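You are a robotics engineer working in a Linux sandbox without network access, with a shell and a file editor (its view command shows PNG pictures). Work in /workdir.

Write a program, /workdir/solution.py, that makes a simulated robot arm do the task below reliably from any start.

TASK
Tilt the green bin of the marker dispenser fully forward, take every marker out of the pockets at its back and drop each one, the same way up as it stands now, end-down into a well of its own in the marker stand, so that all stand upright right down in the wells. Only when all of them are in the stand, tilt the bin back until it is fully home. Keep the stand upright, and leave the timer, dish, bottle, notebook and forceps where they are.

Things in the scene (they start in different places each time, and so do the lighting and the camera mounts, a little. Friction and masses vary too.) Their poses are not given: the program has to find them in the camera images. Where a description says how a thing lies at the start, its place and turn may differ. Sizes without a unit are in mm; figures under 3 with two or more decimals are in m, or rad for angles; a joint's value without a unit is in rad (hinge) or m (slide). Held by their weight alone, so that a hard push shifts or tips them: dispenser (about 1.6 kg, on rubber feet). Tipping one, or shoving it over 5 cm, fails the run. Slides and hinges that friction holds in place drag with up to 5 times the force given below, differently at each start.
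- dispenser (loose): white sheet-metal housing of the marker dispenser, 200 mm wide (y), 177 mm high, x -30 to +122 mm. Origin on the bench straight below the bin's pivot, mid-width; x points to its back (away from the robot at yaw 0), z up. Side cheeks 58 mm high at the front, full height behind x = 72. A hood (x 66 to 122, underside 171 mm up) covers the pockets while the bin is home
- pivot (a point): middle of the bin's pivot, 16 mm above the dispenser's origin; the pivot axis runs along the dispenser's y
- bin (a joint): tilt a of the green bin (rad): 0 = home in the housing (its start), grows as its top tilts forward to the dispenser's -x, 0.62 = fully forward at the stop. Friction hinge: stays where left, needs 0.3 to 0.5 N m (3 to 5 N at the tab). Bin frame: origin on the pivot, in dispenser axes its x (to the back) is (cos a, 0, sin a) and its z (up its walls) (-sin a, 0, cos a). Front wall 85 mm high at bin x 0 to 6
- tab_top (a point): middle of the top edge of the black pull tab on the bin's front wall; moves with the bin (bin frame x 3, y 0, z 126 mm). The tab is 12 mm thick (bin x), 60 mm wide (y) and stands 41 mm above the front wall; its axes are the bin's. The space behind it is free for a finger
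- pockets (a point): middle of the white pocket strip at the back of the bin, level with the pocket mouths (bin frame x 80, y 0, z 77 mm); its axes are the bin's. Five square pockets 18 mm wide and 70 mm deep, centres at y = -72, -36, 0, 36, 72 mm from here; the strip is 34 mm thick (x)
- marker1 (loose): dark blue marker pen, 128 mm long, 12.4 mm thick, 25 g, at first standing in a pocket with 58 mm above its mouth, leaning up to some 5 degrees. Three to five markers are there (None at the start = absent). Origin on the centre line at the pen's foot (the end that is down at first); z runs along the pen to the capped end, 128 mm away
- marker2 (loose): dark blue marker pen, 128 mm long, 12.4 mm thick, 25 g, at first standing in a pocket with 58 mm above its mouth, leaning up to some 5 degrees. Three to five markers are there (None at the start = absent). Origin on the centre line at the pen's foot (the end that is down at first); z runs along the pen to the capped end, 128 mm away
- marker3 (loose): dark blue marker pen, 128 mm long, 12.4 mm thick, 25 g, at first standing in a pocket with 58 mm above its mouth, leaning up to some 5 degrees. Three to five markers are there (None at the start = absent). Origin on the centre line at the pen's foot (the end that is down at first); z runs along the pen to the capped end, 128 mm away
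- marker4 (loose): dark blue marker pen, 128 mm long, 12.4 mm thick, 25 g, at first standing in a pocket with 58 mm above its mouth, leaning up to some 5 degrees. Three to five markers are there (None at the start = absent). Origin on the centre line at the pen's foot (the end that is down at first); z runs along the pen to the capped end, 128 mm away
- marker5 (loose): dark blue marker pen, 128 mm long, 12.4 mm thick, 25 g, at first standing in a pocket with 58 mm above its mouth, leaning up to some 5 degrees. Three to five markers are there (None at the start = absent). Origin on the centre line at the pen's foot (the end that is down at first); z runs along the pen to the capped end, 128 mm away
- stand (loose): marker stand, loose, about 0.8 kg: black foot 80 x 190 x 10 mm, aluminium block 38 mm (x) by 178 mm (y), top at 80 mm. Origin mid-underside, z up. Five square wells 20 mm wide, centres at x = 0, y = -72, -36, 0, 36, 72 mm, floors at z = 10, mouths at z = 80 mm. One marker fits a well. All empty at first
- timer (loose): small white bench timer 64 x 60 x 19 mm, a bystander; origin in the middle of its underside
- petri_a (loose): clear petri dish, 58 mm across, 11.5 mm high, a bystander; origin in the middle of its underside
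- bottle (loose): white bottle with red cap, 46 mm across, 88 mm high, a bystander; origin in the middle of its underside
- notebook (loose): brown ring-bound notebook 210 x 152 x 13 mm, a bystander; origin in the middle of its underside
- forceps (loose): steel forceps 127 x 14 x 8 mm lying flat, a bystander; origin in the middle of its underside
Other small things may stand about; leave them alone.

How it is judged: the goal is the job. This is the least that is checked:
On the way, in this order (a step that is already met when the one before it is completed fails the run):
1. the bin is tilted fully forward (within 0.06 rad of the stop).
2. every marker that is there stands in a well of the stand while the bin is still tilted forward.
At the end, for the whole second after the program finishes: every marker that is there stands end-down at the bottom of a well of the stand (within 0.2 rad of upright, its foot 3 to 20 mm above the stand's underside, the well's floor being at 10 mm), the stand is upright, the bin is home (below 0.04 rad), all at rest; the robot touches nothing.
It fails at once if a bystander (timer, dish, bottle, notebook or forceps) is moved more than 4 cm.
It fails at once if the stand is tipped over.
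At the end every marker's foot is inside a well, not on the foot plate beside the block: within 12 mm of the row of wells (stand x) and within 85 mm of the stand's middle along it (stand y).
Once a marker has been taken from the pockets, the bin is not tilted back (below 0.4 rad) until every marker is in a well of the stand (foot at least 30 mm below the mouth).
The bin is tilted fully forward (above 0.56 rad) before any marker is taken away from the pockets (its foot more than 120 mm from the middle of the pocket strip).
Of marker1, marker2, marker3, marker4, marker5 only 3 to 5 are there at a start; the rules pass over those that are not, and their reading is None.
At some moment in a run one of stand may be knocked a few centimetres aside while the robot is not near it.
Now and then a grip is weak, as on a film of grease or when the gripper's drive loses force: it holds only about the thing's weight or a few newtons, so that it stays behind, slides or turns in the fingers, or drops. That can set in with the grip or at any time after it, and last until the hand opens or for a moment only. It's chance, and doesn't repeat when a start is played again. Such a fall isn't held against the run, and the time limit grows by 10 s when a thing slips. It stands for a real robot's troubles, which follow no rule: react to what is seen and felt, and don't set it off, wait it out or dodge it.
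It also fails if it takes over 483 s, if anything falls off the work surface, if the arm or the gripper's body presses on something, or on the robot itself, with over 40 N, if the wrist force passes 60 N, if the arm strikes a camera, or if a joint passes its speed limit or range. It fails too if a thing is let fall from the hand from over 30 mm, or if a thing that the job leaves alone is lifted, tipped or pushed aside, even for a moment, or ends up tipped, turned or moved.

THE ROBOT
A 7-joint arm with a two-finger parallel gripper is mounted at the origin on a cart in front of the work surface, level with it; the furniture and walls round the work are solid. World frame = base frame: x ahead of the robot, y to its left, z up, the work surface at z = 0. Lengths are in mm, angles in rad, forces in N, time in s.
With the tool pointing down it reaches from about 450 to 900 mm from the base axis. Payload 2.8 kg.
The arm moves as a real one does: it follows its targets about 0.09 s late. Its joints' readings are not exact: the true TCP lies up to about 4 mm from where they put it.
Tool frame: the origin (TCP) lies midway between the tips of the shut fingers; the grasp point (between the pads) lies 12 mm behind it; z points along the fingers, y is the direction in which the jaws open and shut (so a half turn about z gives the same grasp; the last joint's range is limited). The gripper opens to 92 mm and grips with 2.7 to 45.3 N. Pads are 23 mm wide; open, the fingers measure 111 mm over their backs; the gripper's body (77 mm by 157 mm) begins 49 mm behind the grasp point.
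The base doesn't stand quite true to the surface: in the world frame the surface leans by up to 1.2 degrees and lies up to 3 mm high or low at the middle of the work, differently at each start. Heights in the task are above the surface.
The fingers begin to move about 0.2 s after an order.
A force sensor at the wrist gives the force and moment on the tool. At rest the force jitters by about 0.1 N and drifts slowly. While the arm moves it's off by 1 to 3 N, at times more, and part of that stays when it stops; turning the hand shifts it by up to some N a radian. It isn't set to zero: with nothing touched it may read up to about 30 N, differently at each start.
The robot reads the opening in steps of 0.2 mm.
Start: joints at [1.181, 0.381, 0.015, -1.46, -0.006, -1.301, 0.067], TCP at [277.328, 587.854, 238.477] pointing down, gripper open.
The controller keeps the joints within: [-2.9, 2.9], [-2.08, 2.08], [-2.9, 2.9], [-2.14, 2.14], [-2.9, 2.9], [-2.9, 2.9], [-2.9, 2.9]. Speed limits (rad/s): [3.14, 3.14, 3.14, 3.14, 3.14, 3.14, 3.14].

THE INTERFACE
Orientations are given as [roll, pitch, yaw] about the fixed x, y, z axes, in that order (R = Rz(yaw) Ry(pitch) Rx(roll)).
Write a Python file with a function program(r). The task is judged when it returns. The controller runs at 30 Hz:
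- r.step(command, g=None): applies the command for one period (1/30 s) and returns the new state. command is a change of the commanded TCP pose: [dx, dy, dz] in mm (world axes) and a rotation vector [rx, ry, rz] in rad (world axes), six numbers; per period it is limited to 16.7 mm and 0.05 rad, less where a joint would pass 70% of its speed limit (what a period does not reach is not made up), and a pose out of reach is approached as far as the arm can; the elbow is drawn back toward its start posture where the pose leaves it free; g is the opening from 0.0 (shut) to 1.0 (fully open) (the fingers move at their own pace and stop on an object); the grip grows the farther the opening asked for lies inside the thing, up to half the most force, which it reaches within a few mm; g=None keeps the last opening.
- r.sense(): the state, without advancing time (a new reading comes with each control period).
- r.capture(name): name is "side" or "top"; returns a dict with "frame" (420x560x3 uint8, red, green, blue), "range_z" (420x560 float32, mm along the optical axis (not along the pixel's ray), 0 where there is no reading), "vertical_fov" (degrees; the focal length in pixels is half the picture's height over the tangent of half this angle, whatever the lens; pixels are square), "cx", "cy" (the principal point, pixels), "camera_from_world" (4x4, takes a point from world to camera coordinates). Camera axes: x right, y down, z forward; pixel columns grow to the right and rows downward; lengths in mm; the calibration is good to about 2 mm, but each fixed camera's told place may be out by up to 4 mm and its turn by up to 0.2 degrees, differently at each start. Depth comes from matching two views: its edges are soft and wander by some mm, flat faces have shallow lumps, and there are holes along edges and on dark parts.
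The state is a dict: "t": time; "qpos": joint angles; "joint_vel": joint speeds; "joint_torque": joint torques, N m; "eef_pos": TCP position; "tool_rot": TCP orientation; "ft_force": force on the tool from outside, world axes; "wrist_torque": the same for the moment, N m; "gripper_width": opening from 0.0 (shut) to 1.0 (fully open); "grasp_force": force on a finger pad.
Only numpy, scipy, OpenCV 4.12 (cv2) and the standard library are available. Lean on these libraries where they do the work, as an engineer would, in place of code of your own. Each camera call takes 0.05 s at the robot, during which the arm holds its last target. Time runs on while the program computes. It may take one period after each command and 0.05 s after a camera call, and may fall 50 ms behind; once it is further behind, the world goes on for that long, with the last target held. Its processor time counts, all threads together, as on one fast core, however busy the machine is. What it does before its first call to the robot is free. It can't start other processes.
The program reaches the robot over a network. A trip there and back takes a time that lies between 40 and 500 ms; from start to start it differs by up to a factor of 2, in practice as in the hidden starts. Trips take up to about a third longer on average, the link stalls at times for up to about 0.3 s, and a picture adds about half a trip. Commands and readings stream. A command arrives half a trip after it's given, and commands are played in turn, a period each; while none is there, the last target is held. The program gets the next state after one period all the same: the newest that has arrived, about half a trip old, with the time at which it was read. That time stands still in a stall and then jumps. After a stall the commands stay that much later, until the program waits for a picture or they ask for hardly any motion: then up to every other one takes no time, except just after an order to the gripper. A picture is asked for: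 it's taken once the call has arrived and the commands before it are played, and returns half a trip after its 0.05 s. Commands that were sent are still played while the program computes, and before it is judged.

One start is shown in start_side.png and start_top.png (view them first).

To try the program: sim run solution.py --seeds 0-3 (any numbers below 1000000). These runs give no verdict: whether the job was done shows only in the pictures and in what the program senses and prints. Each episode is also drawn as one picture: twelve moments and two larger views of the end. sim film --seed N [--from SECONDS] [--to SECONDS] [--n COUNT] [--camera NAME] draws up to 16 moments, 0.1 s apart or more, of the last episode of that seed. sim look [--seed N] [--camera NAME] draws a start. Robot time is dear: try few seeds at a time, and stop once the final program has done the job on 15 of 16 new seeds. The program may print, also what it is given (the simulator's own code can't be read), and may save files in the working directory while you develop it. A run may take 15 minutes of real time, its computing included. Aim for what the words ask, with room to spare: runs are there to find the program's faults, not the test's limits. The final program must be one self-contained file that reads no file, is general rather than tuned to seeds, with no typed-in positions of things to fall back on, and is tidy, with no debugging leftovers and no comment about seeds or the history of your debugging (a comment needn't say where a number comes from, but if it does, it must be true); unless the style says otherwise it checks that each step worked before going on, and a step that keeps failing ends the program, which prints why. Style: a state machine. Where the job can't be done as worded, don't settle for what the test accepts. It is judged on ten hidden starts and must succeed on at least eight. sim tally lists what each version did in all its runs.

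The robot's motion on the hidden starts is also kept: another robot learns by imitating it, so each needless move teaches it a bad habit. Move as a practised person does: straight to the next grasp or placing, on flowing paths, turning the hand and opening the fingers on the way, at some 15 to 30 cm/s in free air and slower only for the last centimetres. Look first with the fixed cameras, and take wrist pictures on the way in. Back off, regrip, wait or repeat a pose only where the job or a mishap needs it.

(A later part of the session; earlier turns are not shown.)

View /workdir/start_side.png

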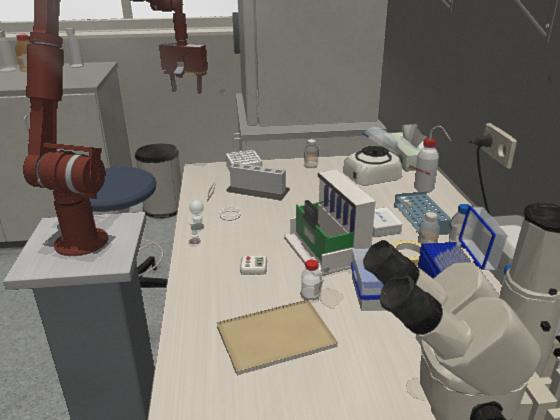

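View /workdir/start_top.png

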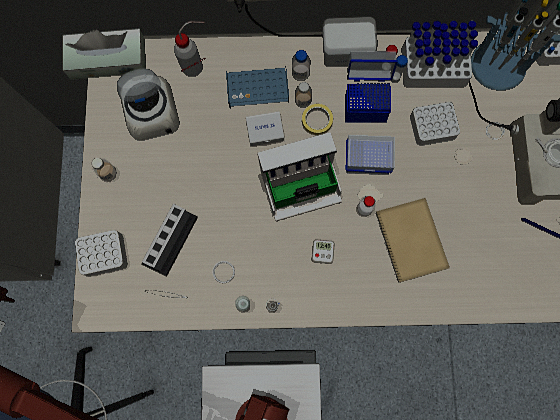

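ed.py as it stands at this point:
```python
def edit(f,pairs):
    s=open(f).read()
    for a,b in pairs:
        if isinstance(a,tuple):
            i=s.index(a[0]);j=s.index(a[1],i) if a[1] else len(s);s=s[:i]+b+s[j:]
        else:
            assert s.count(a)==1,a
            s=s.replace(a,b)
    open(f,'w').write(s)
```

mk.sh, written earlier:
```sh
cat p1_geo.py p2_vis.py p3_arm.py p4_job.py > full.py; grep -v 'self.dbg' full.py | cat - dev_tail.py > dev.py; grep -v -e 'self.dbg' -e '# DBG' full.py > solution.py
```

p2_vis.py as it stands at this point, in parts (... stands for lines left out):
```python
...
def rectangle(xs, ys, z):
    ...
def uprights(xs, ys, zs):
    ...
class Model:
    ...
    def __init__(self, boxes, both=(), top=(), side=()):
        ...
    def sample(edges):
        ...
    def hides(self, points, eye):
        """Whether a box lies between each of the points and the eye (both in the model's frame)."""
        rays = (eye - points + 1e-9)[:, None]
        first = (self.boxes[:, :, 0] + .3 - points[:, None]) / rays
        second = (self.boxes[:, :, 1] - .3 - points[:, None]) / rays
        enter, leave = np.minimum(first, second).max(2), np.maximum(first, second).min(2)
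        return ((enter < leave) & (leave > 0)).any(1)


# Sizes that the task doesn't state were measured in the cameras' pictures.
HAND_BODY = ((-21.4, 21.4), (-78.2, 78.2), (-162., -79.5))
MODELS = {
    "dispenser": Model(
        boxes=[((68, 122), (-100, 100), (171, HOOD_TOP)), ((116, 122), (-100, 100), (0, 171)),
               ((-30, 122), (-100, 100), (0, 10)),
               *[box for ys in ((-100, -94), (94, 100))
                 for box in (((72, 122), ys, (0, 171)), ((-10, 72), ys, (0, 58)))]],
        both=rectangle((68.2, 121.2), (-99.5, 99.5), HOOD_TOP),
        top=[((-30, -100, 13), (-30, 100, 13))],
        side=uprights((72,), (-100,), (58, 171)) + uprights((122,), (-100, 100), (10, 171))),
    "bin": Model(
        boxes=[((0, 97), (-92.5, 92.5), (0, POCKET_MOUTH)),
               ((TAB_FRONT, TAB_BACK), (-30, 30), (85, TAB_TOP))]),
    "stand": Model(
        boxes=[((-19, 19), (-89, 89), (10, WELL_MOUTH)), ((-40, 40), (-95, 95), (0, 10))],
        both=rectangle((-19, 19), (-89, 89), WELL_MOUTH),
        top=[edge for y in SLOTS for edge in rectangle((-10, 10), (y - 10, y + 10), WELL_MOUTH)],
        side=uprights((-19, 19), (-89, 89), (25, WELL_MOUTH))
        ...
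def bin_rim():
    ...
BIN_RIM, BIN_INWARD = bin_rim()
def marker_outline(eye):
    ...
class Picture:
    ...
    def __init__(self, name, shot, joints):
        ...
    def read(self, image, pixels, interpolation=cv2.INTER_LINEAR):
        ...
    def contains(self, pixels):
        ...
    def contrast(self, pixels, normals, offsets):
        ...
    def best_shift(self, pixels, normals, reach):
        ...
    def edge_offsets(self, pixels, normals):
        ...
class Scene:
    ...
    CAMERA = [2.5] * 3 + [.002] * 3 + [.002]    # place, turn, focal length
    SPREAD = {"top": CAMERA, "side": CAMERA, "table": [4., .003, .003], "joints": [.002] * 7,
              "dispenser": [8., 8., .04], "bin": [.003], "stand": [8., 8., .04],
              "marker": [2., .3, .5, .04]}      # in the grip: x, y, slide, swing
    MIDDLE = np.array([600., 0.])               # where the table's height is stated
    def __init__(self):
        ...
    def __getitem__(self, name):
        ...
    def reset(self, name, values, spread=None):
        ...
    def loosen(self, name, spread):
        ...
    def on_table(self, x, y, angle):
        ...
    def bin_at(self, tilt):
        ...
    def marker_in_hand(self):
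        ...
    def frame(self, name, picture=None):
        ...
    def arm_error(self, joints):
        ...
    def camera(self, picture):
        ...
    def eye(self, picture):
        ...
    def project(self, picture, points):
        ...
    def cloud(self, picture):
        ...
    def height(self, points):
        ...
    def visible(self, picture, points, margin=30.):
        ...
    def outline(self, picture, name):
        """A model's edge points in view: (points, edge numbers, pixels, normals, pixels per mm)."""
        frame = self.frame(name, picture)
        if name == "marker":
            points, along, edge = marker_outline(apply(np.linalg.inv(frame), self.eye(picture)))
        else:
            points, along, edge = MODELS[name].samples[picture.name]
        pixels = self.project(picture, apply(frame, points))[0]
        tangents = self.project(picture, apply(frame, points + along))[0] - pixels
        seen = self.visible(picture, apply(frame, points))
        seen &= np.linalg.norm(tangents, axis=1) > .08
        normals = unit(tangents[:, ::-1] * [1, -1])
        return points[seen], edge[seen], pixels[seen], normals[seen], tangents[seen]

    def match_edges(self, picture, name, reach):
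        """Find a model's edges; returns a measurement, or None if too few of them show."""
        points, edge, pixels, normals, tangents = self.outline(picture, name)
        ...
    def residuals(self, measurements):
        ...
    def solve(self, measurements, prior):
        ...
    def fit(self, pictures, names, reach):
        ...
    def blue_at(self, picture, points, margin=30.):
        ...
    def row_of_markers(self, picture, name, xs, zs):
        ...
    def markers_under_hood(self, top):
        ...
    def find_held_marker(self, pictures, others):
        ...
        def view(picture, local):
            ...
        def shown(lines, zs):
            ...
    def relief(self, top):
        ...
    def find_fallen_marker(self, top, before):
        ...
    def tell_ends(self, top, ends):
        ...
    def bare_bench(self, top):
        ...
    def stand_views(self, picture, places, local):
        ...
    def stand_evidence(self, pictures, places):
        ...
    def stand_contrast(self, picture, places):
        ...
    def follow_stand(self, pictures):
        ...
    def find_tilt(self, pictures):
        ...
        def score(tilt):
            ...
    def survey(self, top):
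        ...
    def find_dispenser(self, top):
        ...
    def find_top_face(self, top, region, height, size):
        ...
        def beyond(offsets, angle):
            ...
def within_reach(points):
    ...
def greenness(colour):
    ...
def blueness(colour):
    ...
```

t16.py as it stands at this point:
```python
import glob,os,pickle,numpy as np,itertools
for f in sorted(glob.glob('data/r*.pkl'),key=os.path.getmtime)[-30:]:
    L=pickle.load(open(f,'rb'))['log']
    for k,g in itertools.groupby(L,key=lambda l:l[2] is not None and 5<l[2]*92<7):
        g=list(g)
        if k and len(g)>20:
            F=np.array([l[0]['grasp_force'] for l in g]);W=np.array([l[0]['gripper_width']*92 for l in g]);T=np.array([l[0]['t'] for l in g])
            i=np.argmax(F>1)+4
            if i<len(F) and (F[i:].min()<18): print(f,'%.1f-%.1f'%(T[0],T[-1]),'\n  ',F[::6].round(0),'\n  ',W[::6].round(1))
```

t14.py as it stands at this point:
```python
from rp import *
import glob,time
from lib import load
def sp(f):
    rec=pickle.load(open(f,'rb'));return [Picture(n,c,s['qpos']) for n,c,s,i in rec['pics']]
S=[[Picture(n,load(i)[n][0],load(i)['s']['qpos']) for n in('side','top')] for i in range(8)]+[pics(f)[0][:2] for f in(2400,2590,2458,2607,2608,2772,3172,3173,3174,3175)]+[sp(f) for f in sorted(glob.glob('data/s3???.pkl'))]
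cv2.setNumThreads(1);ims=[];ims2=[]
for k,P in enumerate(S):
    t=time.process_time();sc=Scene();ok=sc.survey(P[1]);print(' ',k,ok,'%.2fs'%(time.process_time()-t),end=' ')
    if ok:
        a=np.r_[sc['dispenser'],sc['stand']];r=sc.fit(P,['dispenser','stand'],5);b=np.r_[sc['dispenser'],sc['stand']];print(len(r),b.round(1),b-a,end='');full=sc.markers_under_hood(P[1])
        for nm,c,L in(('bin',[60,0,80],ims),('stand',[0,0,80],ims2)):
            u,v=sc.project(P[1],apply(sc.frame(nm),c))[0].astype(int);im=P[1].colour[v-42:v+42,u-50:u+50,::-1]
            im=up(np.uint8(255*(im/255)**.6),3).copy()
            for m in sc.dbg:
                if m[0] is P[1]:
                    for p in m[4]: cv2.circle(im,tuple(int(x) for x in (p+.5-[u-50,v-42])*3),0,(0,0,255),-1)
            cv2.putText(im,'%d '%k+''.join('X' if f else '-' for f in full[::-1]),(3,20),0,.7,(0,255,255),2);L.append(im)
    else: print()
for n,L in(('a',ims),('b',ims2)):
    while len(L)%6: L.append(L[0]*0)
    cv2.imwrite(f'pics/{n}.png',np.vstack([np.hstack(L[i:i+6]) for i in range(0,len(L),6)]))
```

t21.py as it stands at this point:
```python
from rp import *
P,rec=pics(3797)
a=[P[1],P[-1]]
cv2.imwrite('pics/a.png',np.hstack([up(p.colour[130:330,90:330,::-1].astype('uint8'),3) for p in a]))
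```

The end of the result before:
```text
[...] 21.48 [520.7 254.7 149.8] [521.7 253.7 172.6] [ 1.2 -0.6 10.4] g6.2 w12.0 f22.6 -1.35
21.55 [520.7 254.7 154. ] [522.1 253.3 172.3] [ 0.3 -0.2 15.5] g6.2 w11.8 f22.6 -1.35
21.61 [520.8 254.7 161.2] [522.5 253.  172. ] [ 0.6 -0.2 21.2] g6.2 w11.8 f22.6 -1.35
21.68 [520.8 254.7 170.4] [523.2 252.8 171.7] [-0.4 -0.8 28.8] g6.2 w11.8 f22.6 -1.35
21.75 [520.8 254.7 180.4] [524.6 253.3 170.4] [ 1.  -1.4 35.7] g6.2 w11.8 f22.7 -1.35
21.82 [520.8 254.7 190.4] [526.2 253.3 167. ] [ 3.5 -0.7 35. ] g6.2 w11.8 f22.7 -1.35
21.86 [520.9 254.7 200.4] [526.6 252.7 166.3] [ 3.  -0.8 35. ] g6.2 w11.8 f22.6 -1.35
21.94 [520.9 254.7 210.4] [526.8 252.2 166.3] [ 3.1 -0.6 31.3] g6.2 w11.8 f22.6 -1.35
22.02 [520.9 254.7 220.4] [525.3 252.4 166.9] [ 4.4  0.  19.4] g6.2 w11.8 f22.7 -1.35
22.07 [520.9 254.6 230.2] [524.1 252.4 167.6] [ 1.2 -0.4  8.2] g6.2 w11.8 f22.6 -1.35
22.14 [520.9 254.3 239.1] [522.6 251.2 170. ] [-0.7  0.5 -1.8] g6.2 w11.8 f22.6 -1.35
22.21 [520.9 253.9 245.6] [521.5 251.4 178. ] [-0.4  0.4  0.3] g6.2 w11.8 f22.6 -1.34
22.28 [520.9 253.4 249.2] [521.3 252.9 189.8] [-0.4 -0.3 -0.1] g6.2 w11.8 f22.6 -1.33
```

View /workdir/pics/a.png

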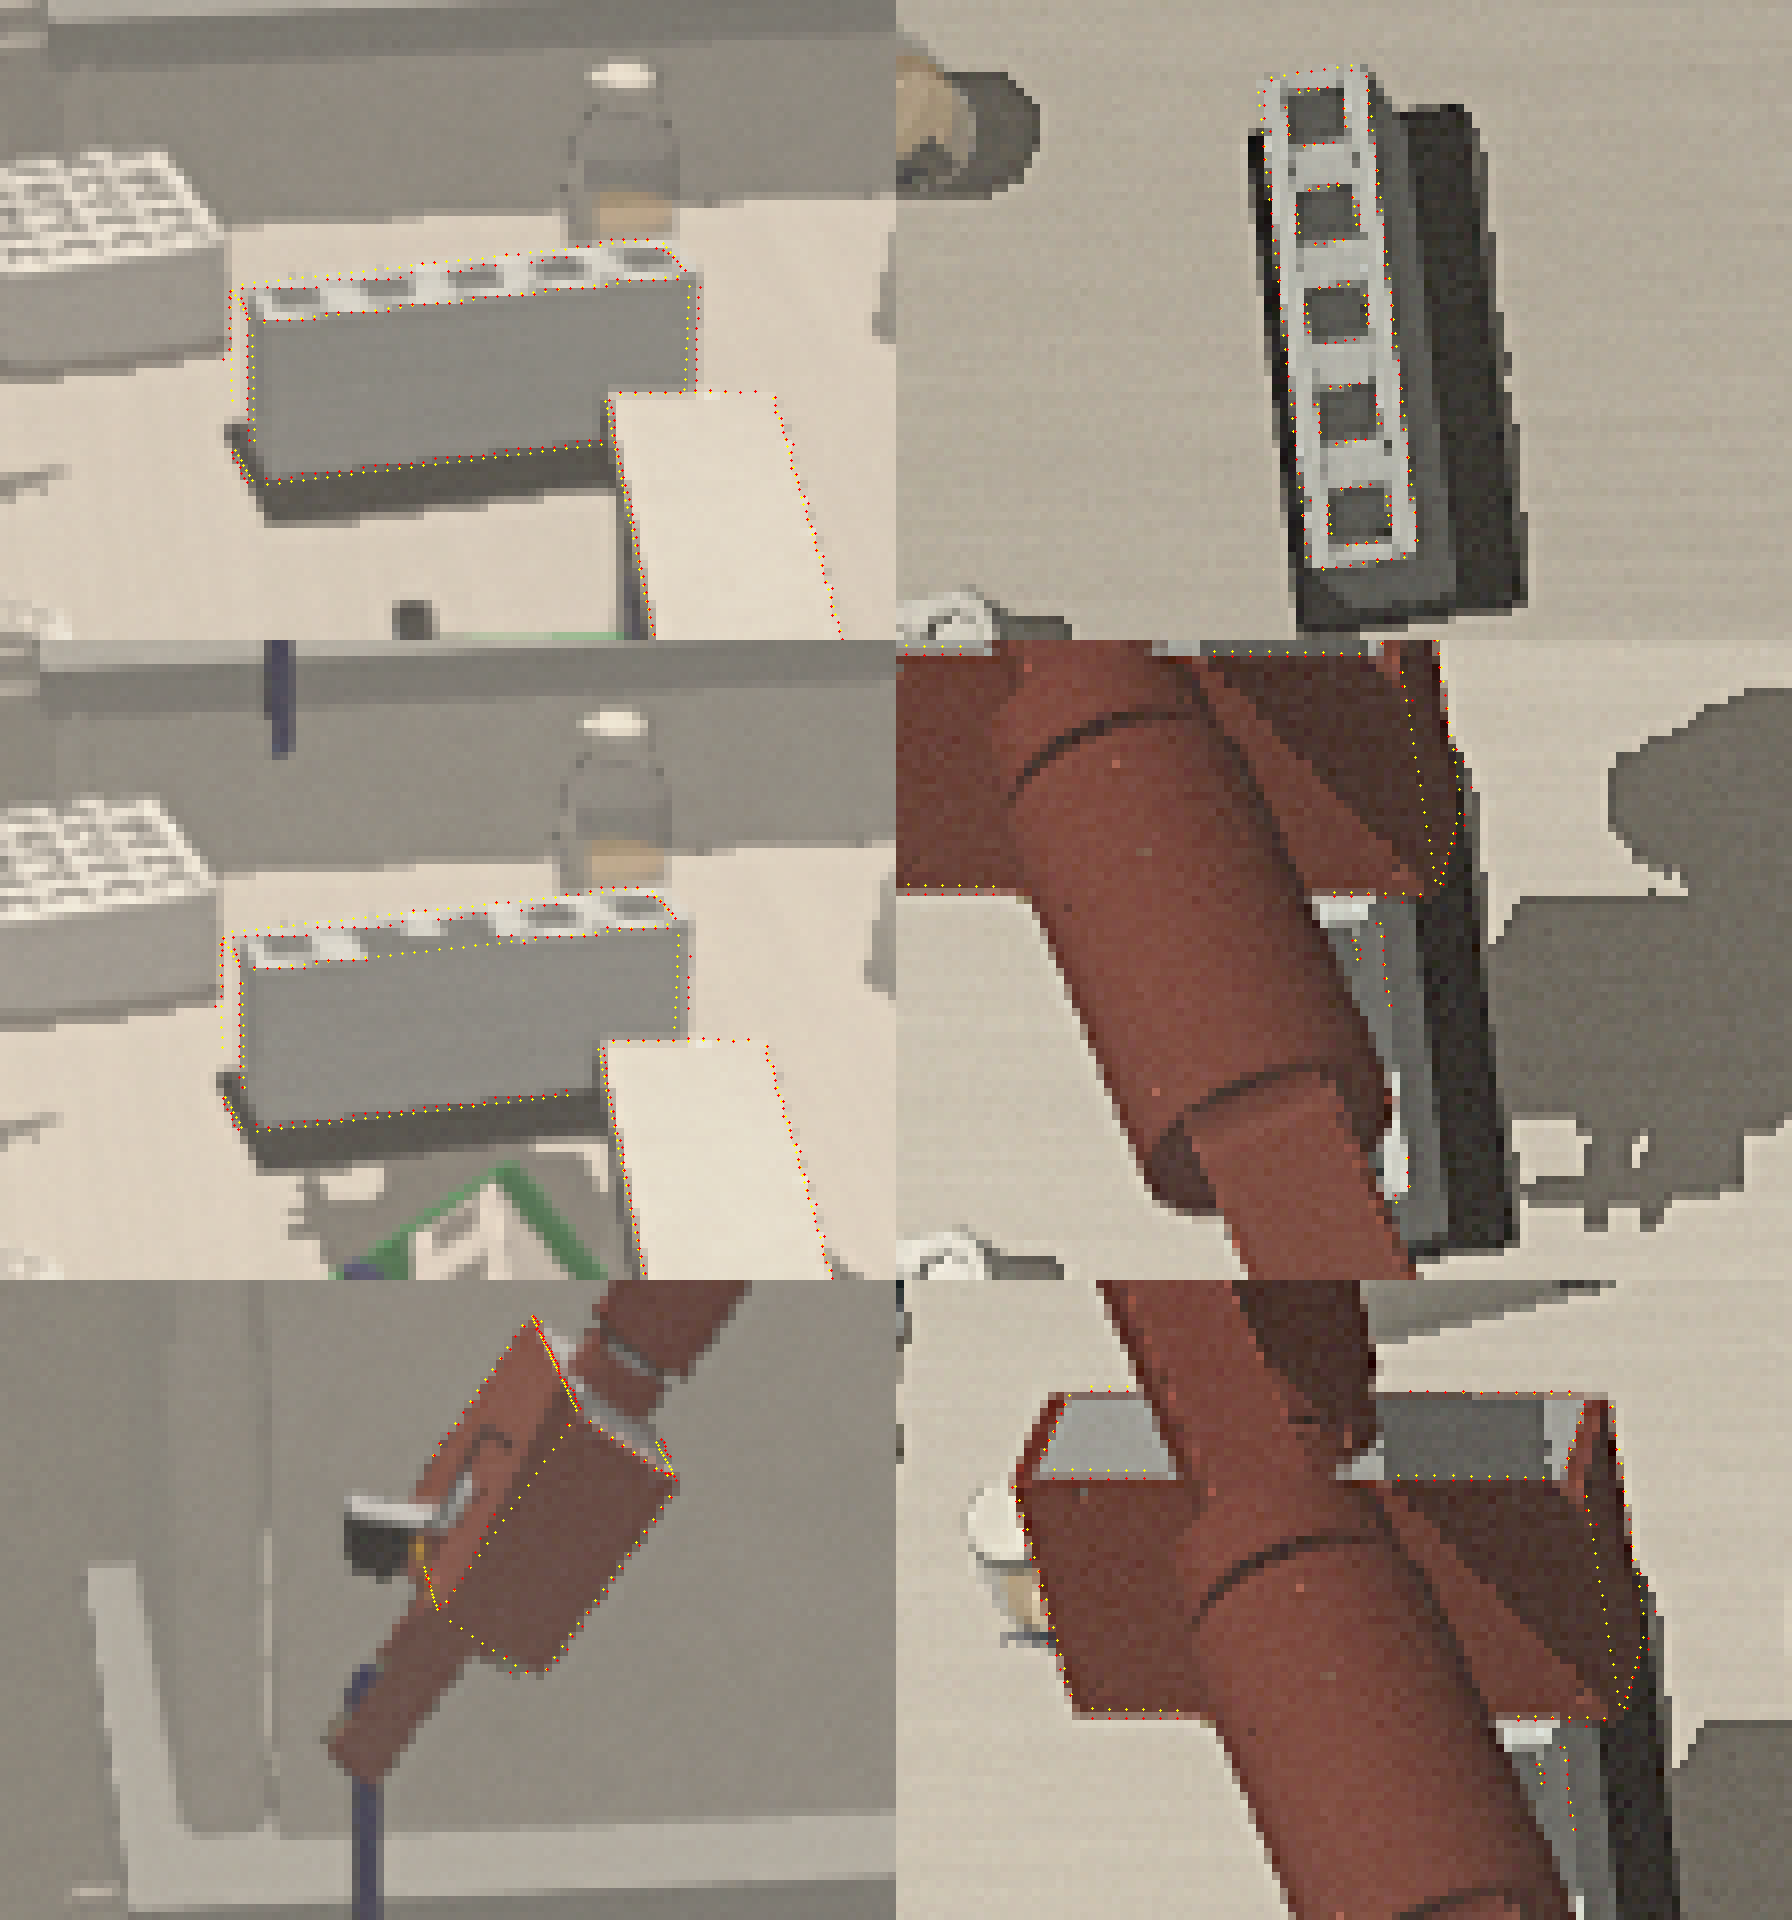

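```bash
cd /workdir && cp full.py old_full.py && python3 - <<'E'
from ed import edit
edit('p2_vis.py',[
("""        both=rectangle((-19, 19), (-89, 89), WELL_MOUTH),
        top=[edge for y in SLOTS for edge in rectangle((-10, 10), (y - 10, y + 10), WELL_MOUTH)],
""","""        both=rectangle((-19, 19), (-89, 89), WELL_MOUTH)
        + [edge for y in SLOTS for edge in rectangle((-10, 10), (y - 10, y + 10), WELL_MOUTH)],
"""),
("""        normals = unit(tangents[:, ::-1] * [1, -1])
""","""        normals = unit(tangents[:, ::-1] * [1, -1])
        if name == "stand":
            # Parallel edges that nearly coincide in the picture could be taken for each other.
            rivals = (cdist(pixels, pixels) < 2.4) & (abs(normals @ normals.T) > .95)
            seen &= ~(rivals & (edge[:, None] != edge) & seen).any(1)
"""),
])
E
sh mk.sh; cat > t34.py <<'E'
import sys,pickle,glob,os,io,contextlib,numpy as np,cv2
import full as N, old_full as O
np.set_printoptions(precision=1,suppress=True,linewidth=200)
def run(M,rec):
    P=[M.Picture(n,c,s['qpos']) for n,c,s,i in rec['pics'][:9]];sc=M.Scene()
    def L(): sc.loosen("dispenser", [1., 1., .007]);sc.loosen("stand", [1., 1., .007])
    sc.survey(P[1]);sc.fit(P[:2],['dispenser','stand'],5);rel=None
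    if len(P)==9 and P[7].name=='side':
        L();sc.fit(P[2:4],['dispenser','hand'],5)
        L();sc.loosen("dispenser", [5., 5., .03]);sc.fit(P[4:6], ["dispenser", "hand"], 7);sc.find_tilt(P[4:6])
        sc.follow_stand(P[6:7]);sc.loosen("stand", [1., 1., .007]);sc.fit(P[6:7],['stand'],3)
        L();sc.follow_stand(P[7:9]);sc.fit(P[7:9],['dispenser','stand','hand'],3)
        rel=M.apply(np.linalg.inv(sc.frame('stand')),M.apply(sc.frame('hand',P[8]),[60,0,70]))
    chi=((np.r_[sc['top'],sc['side']]/np.array(sc.CAMERA*2))**2).sum()
    m=[x for x in sc.dbg if x[1]=='stand' and x[0].name=='side']
    res=np.sqrt(((m[0][3]-m[0][4])**2).sum(1).mean()) if m else 0
    return rel,chi,res,len(m[0][3]) if m else 0,sc,P
seen=set();ims=[]
for f in sorted(glob.glob('data/r*.pkl'),key=os.path.getmtime)[::-1][:40]+sorted(glob.glob('data/s3???.pkl')):
    rec=pickle.load(open(f,'rb'))
    if len(rec['pics'])<2 or rec['pics'][1][0]!='top': continue
    key=rec['pics'][1][1]['camera_from_world'][0][3].round(0)
    if key in seen: continue
    seen.add(key)
    with contextlib.redirect_stdout(io.StringIO()): a=run(O,rec);b=run(N,rec)
    print(f[5:-4],'chi %.0f %.0f res %.2f %.2f n %d %d'%(a[1],b[1],a[2],b[2],a[3],b[3]),b[0]-a[0] if a[0] is not None else '',(b[4]['side']-a[4]['side'])[:3])
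    sc,P=b[4:];p=P[7] if b[0] is not None else P[0];u,v=sc.project(p,N.apply(sc.frame('stand'),[0,0,55]))[0].astype(int);k=4;w,h=37,26
    im=cv2.resize(np.uint8(255*(p.colour[v-h:v+h,u-w:u+w,::-1]/255)**.8),None,fx=k,fy=k,interpolation=cv2.INTER_CUBIC)
    for q in sc.outline(p,'stand')[2]: cv2.circle(im,tuple(int(x) for x in (q+.5-[u-w,v-h])*k),0,(0,0,255),-1)
    cv2.putText(im,f[5:-4],(2,12),0,.45,(0,255,255),1);ims.append(im)
while len(ims)%6: ims.append(ims[0]*0)
cv2.imwrite('pics/a.png',np.vstack([np.hstack(ims[i:i+6]) for i in range(0,len(ims),6)]))
E
python3 t34.py
```

View /workdir/pics/a.png

```text
Traceback (most recent call last):
  File "/workdir/t34.py", line 25, in <module>
    with contextlib.redirect_stdout(io.StringIO()): a=run(O,rec);b=run(N,rec)
                                                      ~~~^^^^^^^
  File "/workdir/t34.py", line 16, in run
    res=np.sqrt(((m[0][3]-m[0][4])**2).sum(1).mean()) if m else 0
                  ~~~~~~~^~~~~~~~
ValueError: operands could not be broadcast together with shapes (131,2) (150,2)
```

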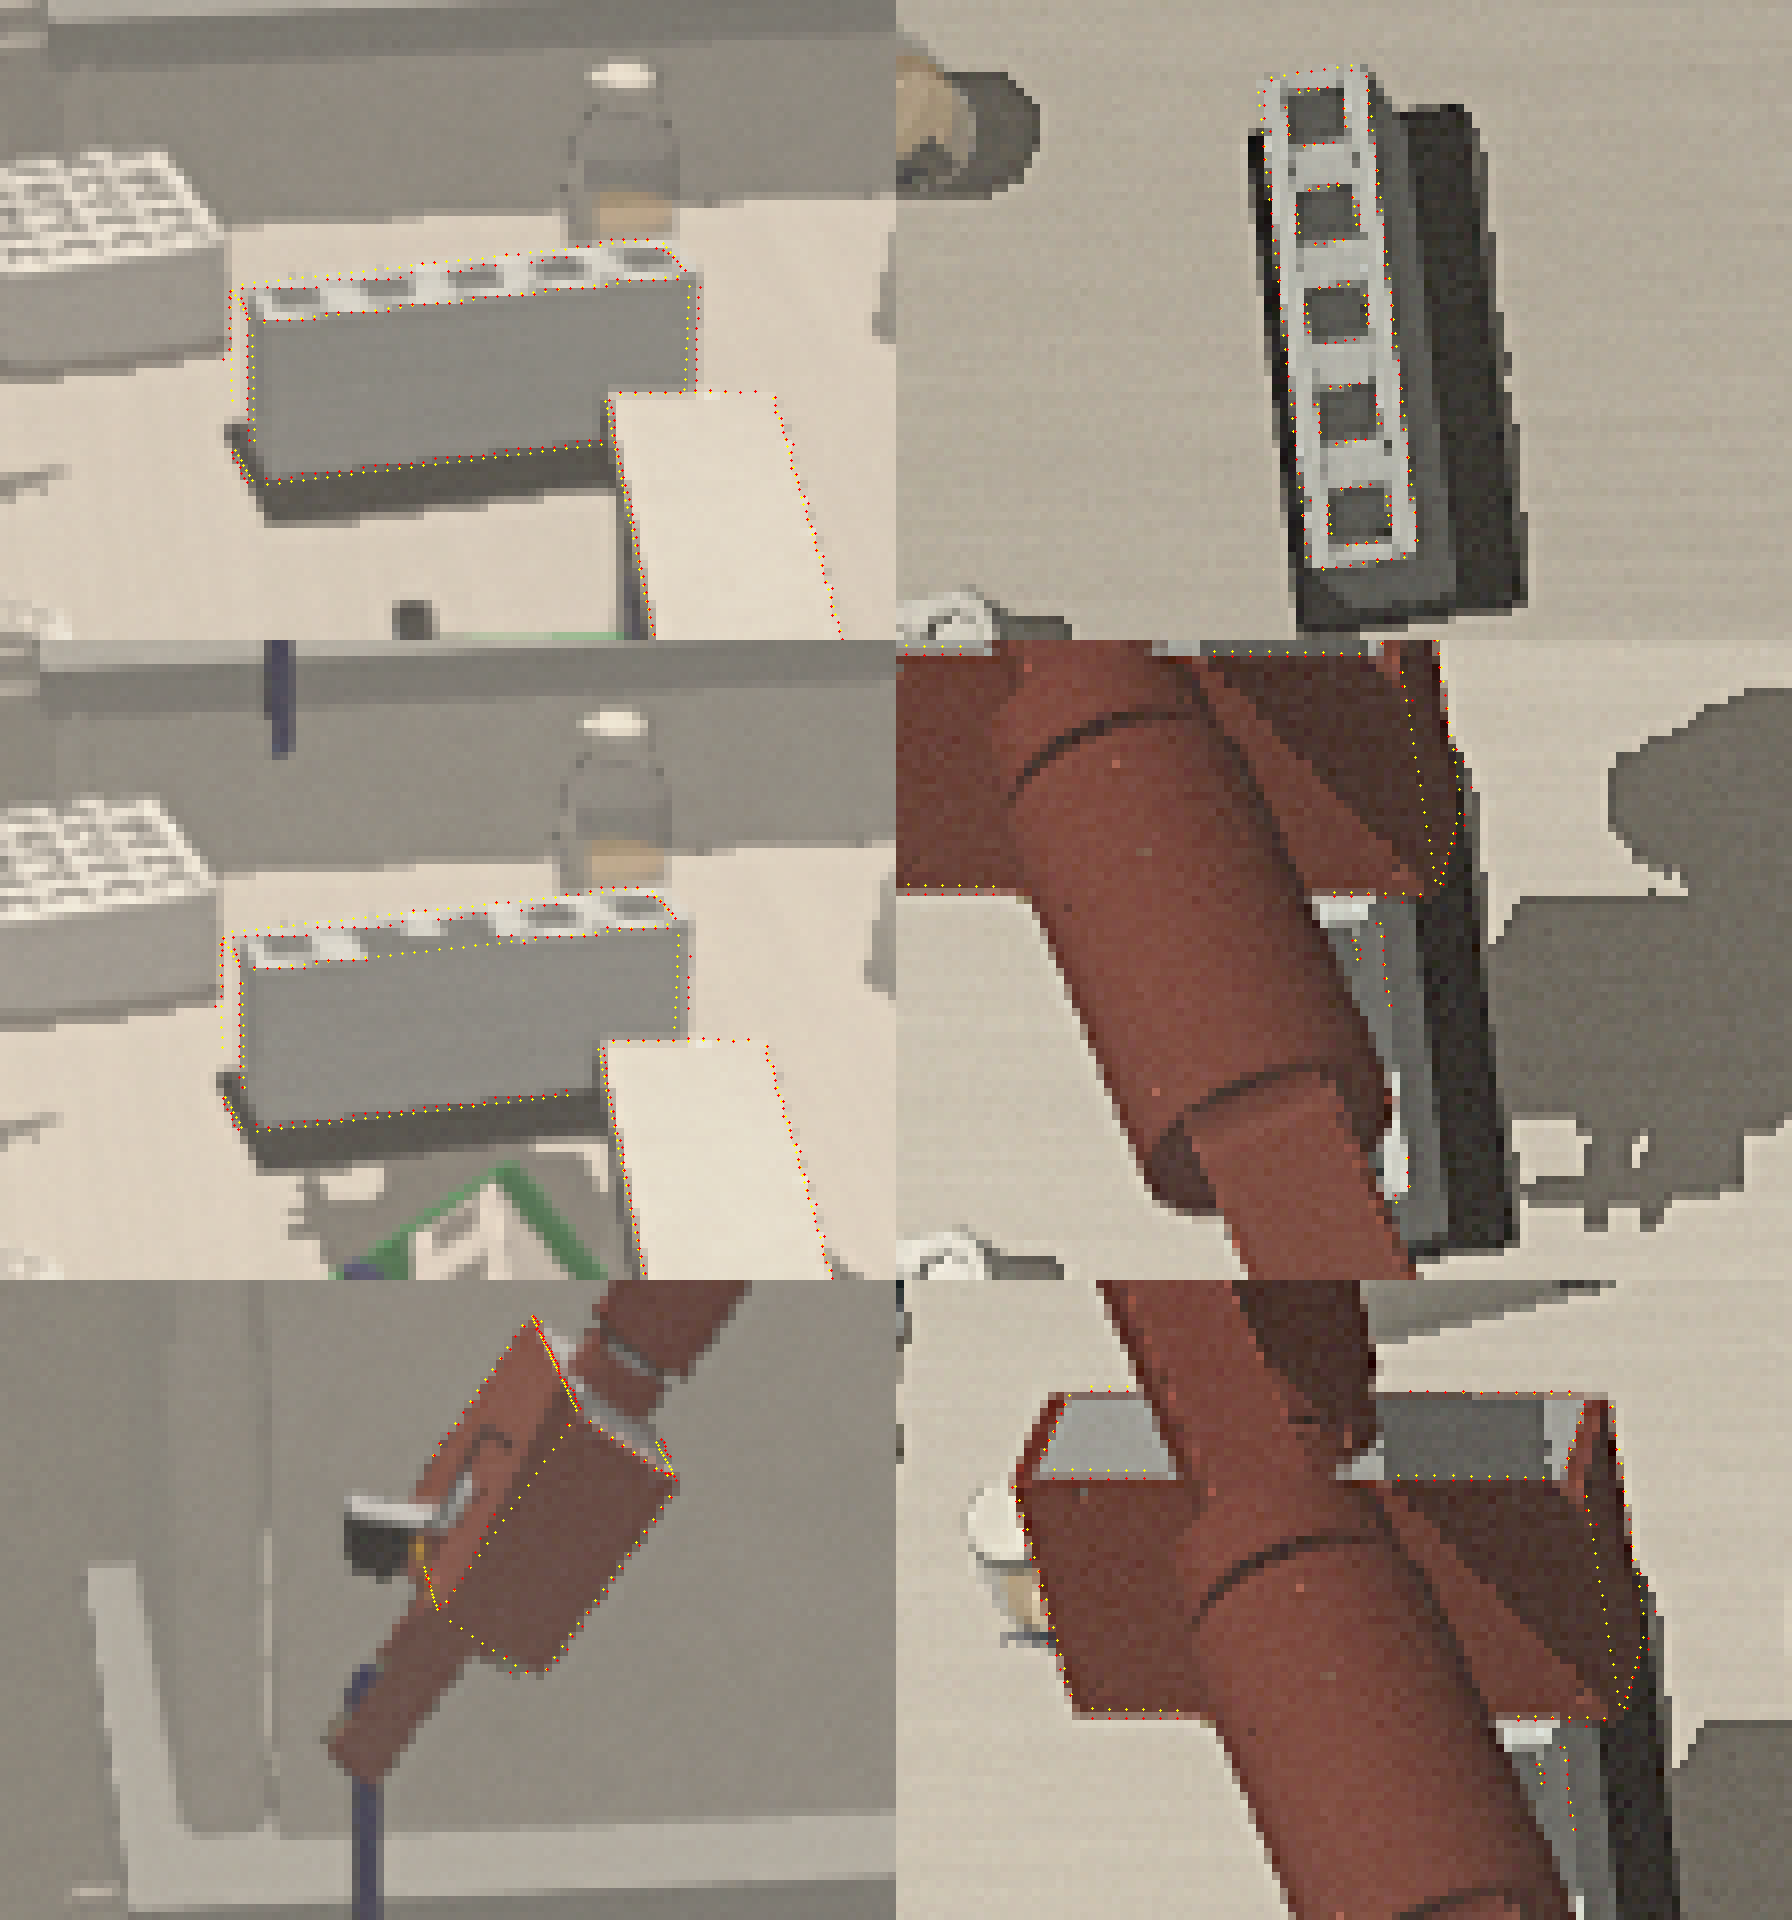

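```bash
cd /workdir && sed -i "s/res=np.sqrt(((m\[0\]\[3\]-m\[0\]\[4\])\*\*2).sum(1).mean())/res=np.sqrt((((m[0][3]-sc.project(m[0][0],M.apply(sc.frame('stand'),m[0][5]))[0])*m[0][6]).sum(1)**2).mean())/" t34.py; python3 t34.py
```

```text
r4713 chi 22 9 res 0.67 0.39 n 131 114 [-0.   4.7  1.7] [-3.3  1.7  4.1]
r4378 chi 8 7 res 0.30 0.24 n 143 207 [-0.2  0.1 -0. ] [ 0.3 -0.1 -0.3]
r3797 chi 9 9 res 0.50 0.43 n 111 76 [ 0.1 -0.2 -0.3] [ 0.   0.1 -0.1]
r3173 chi 5 4 res 0.35 0.35 n 111 87 [ 0.  -0.2 -0.3] [-0.   0.3 -0.1]
r3172 chi 3 3 res 0.31 0.27 n 146 127 [-0.  -0.2 -0.6] [ 0.1 -0.1 -0.8]
r3175 chi 1 1 res 0.28 0.22 n 143 117  [ 0. -0.  0.]
r2843 chi 5 5 res 0.32 0.22 n 149 137  [ 0.1 -0.1 -0.1]
r2841 chi 3 14 res 0.40 0.54 n 139 182  [-1.3  2.4 -4.9]
r2842 chi 7 15 res 0.36 0.44 n 102 129 [-0.1  1.5 -4.1] [ 1.1 -2.7  4.4]
r2770 chi 5 5 res 0.35 0.26 n 127 168 [-0.1 -0.  -0.3] [ 0.  -0.2 -0.1]
r2458 chi 1 2 res 0.47 0.26 n 140 123  [ 0.1 -0.1  0.1]
r2397 chi 2 2 res 0.31 0.27 n 149 213  [ 0.1 -0.1 -0. ]
r1875 chi 7 8 res 0.31 0.36 n 113 70 [ 0.1 -0.  -0.2] [-0.3  0.3  0.3]
r1844 chi 9 10 res 0.32 0.30 n 115 71 [ 0.  -0.  -0.1] [ 0.   0.1 -0. ]
r1843 chi 8 8 res 0.44 0.35 n 107 129 [ 0.   0.1 -0.2] [ 0.1  0.1 -0. ]
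r1839 chi 8 8 res 0.60 0.23 n 130 95 [ 0.1 -0.2 -0.5] [-0.   0.2 -0.1]
r1842 chi 2 2 res 0.23 0.20 n 150 133 [0.  0.2 0. ] [ 0.2 -0.   0.1]
r1708 chi 4 4 res 0.40 0.32 n 130 126 [0.  0.1 0. ] [ 0.1 -0.1  0.1]
s3315 chi 2 2 res 0.47 0.30 n 147 124  [0.1 0.  0.1]
s3316 chi 5 5 res 0.27 0.30 n 77 46  [-0.1  0.  -0.1]
s3347 chi 1 1 res 0.57 0.28 n 108 88  [-0.1  0.1 -0.3]
s3350 chi 2 2 res 0.35 0.28 n 139 138  [ 0.2 -0.1  0.2]
s3353 chi 3 3 res 0.27 0.22 n 115 118  [ 0.  -0.1 -0. ]
s3356 chi 2 2 res 0.38 0.32 n 92 122  [-0.1  0.1 -0.2]
s3379 chi 3 6 res 0.29 0.51 n 147 178  [ 0.2  0.2 -2. ]
s3411 chi 1 1 res 0.43 0.32 n 118 92  [-0.1 -0.  -0.1]
s3420 chi 2 2 res 0.25 0.23 n 144 165  [0.  0.  0.1]
s3443 chi 2 2 res 0.41 0.29 n 157 130  [ 0.1 -0.2  0.1]
s3446 chi 3 2 res 0.53 0.44 n 122 91  [ 0.1  0.1 -0.9]
s3449 chi 3 3 res 0.34 0.24 n 141 186  [ 0.  -0.1 -0.3]
s3452 chi 1 1 res 0.33 0.27 n 106 93  [-0.3  0.2 -0.2]
s3478 chi 1 2 res 0.48 0.31 n 104 87  [-0.1  0.   0. ]
s3481 chi 3 2 res 0.60 0.44 n 133 118  [-0.  -0.  -0.5]
s3484 chi 2 5 res 0.44 0.46 n 123 129  [ 0.5 -2.1  2.8]
```

```bash
cd /workdir && sed -i "s/\['camera_from_world'\]\[0\]\[3\].round(0)/['camera_from_world'][0][3].round(3)/" t34.py; cp p2_vis.py p2_wells.py
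python3 - <<'E'
from ed import edit
edit('p2_vis.py',[("""            # Parallel edges that""","""            if picture.name == "side":
                seen &= (abs(points[:, 0]) > 11) | (abs(points[:, 1]) > 85) | (abs(normals[:, 0]) > .45)
            # Parallel edges that""")])
E
sh mk.sh; python3 t34.py > B.txt; cp p2_vis.py p2_B.py; sed -i 's/(abs(normals\[:, 0\]) > .45)/False/' p2_vis.py; sh mk.sh; python3 t34.py > A.txt; paste -d'|' <(cut -c1-62 A.txt | awk '{printf "%-64s\n",$0}') <(cut -c7-62 B.txt)
```

```text
r4713 chi 22 22 res 0.67 0.67 n 131 131 [-0. -0.  0.] [-0.  0.  |chi 22 10 res 0.67 0.55 n 131 156 [-0.1  4.9  2.1] [-3.3
r4378 chi 8 8 res 0.30 0.30 n 143 143 [0. 0. 0.] [0. 0. 0.]     |chi 8 7 res 0.30 0.28 n 143 183 [-0.2  0.1  0. ] [ 0.2 -
r3797 chi 9 8 res 0.50 0.47 n 111 84 [ 0.1 -0.2 -0.1] [ 0.1 -0  |chi 9 9 res 0.50 0.49 n 111 116 [ 0.  -0.2 -0. ] [-0. -0
r3174 chi 4 4 res 0.30 0.30 n 148 148 [0. 0. 0.] [0. 0. 0.]     |chi 4 4 res 0.30 0.28 n 148 187 [ 0.1 -0.  -0. ] [-0.2  
r3173 chi 5 5 res 0.35 0.35 n 111 111 [0. 0. 0.] [0. 0. 0.]     |chi 5 5 res 0.35 0.35 n 111 111 [0. 0. 0.] [0. 0. 0.]
r3172 chi 3 3 res 0.31 0.28 n 146 120 [-0.1 -0.2 -0.2] [ 0.     |chi 3 3 res 0.31 0.28 n 146 159 [-0.1 -0.1 -0.4] [ 0.1 -
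r3175 chi 1 1 res 0.28 0.28 n 143 143  [0. 0. 0.]               |chi 1 1 res 0.28 0.28 n 143 96  [-0.  0.  0.]
r2843 chi 5 5 res 0.32 0.32 n 149 149  [-0. -0. -0.]            |chi 5 5 res 0.32 0.30 n 149 155  [ 0.1 -0.1 -0. ]
r2841 chi 3 3 res 0.40 0.40 n 139 139  [0. 0. 0.]               |chi 3 4 res 0.40 0.35 n 139 181  [ 0.2  0.  -0. ]
r2842 chi 7 7 res 0.36 0.33 n 102 91 [ 0.1  0.  -0. ] [-0. -0.  |chi 7 7 res 0.36 0.30 n 102 131 [ 0.1  0.  -0.1] [ 0.  -
r2770 chi 5 5 res 0.35 0.29 n 127 106 [-0.  -0.  -0.1] [ 0.  -  |chi 5 5 res 0.35 0.27 n 127 145 [-0.1 -0.  -0.2] [ 0.1 -
r2458 chi 1 1 res 0.47 0.47 n 140 140  [0. 0. 0.]               |chi 1 2 res 0.47 0.46 n 140 167  [ 0.1 -0.1  0.2]
r2397 chi 2 2 res 0.31 0.31 n 149 149  [0. 0. 0.]               |chi 2 2 res 0.31 0.29 n 149 190  [ 0. -0. -0.]
r2400 chi 1 1 res 0.37 0.34 n 104 71  [-0.1  0.1 -0.1]          |chi 1 1 res 0.37 0.31 n 104 111  [-0.   0.1 -0.2]
r1875 chi 7 7 res 0.31 0.31 n 113 113 [ 0. -0. -0.] [ 0. -0. -  |chi 7 7 res 0.31 0.30 n 113 71 [-0.  -0.1 -0. ] [0. 0. 0
r1844 chi 9 9 res 0.32 0.32 n 115 115 [0. 0. 0.] [0. 0. 0.]     |chi 9 10 res 0.32 0.38 n 115 66 [ 0.  -0.1 -0.1] [ 0.  0
r1843 chi 8 8 res 0.44 0.44 n 107 107 [0. 0. 0.] [0. 0. 0.]     |chi 8 8 res 0.44 0.43 n 107 122 [0.1 0.  0.1] [0. 0. 0.]
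r1839 chi 8 8 res 0.60 0.66 n 130 109 [ 0.2 -0.3 -0.2] [ 0.2 -  |chi 8 8 res 0.60 0.58 n 130 140 [ 0.1 -0.1 -0.1] [-0.1  
r1842 chi 2 2 res 0.23 0.23 n 150 131 [0.  0.1 0.1] [ 0.1 -0.   |chi 2 2 res 0.23 0.21 n 150 171 [0.  0.2 0. ] [ 0.2 -0. 
r1708 chi 4 4 res 0.40 0.40 n 130 130 [0. 0. 0.] [0. 0. 0.]     |chi 4 4 res 0.40 0.34 n 130 153 [0.1 0.1 0.1] [ 0.2 -0.1
r1706 chi 7 7 res 0.48 0.48 n 103 99 [ 0.  -0.  -0.1] [-0.  -0  |chi 7 6 res 0.48 0.47 n 103 115 [-0.   0.1  0. ] [-0.2 -
s3315 chi 2 2 res 0.47 0.47 n 147 147  [0. 0. 0.]               |chi 2 2 res 0.47 0.45 n 147 172  [ 0.1 -0.   0.2]
s3316 chi 5 5 res 0.27 0.27 n 77 77  [0. 0. 0.]                 |chi 5 5 res 0.27 0.30 n 77 49  [-0.1  0.  -0.1]
s3317 chi 1 1 res 0.40 0.40 n 150 150  [0. 0. 0.]               |chi 1 0 res 0.40 0.31 n 150 172  [-0.  -0.1 -0.7]
s3318 chi 3 3 res 0.37 0.37 n 147 147  [0. 0. 0.]               |chi 3 3 res 0.37 0.33 n 147 187  [-0. -0.  0.]
s3347 chi 1 1 res 0.57 0.57 n 108 107  [-0. -0.  0.]            |chi 1 1 res 0.57 0.52 n 108 134  [-0.2  0.1 -0.3]
s3350 chi 2 2 res 0.35 0.36 n 139 130  [ 0.1 -0.   0.2]         |chi 2 2 res 0.35 0.31 n 139 172  [ 0.2 -0.   0.2]
s3353 chi 3 3 res 0.27 0.28 n 115 109  [-0. -0. -0.]            |chi 3 3 res 0.27 0.25 n 115 147  [ 0. -0. -0.]
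s3356 chi 2 2 res 0.38 0.38 n 92 92  [0. 0. 0.]                 |chi 2 2 res 0.38 0.33 n 92 122  [-0.1  0.  -0.1]
s3379 chi 3 3 res 0.29 0.29 n 147 147  [-0. -0. -0.]            |chi 3 3 res 0.29 0.28 n 147 189  [-0.   0.  -0.1]
s3382 chi 5 4 res 0.35 0.36 n 138 119  [-0.1 -0.  -0.3]         |chi 5 4 res 0.35 0.33 n 138 150  [-0.1 -0.  -0.3]
s3385 chi 4 4 res 0.32 0.32 n 145 145  [0. 0. 0.]               |chi 4 4 res 0.32 0.32 n 145 189  [ 0.  -0.1 -0.3]
s3388 chi 2 2 res 0.59 0.60 n 124 96  [ 0.1 -0.  -0.2]          |chi 2 2 res 0.59 0.57 n 124 118  [ 0.1 -0.  -0.1]
s3411 chi 1 1 res 0.43 0.45 n 118 107  [-0.  -0.1 -0.1]         |chi 1 1 res 0.43 0.40 n 118 139  [-0.1 -0.  -0.1]
s3414 chi 3 3 res 0.28 0.28 n 140 140  [0. 0. 0.]               |chi 3 3 res 0.28 0.29 n 140 175  [ 0.2 -0.1 -0.2]
s3417 chi 5 5 res 0.29 0.29 n 151 151  [0. 0. 0.]               |chi 5 5 res 0.29 0.26 n 151 193  [-0. -0. -0.]
s3420 chi 2 2 res 0.25 0.25 n 144 144  [0. 0. 0.]               |chi 2 2 res 0.25 0.25 n 144 135  [ 0.1 -0.   0.1]
s3443 chi 2 2 res 0.41 0.41 n 157 157  [0. 0. 0.]               |chi 2 2 res 0.41 0.41 n 157 157  [0. 0. 0.]
s3446 chi 3 3 res 0.53 0.53 n 122 122  [0. 0. 0.]               |chi 3 2 res 0.53 0.53 n 122 133  [ 0.1  0.1 -0.9]
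s3449 chi 3 3 res 0.34 0.27 n 141 126  [ 0.   0.  -0.1]         |chi 3 3 res 0.34 0.26 n 141 166  [ 0.  -0.  -0.3]
s3452 chi 1 1 res 0.33 0.33 n 106 106  [-0. -0.  0.]            |chi 1 1 res 0.33 0.39 n 106 70  [-0. -0. -0.]
s3475 chi 2 2 res 0.59 0.59 n 145 145  [0. 0. 0.]               |chi 2 2 res 0.59 0.59 n 145 145  [ 0.  0. -0.]
s3478 chi 1 1 res 0.48 0.47 n 104 101  [-0. -0. -0.]            |chi 1 1 res 0.48 0.47 n 104 132  [-0.  -0.   0.1]
s3481 chi 3 3 res 0.60 0.60 n 133 133  [-0. -0.  0.]            |chi 3 3 res 0.60 0.60 n 133 162  [-0.  -0.  -0.2]
s3484 chi 2 2 res 0.44 0.30 n 123 80  [ 0.   0.  -0.1]          |chi 2 2 res 0.44 0.30 n 123 120  [ 0.1 -0.  -0.2]
```

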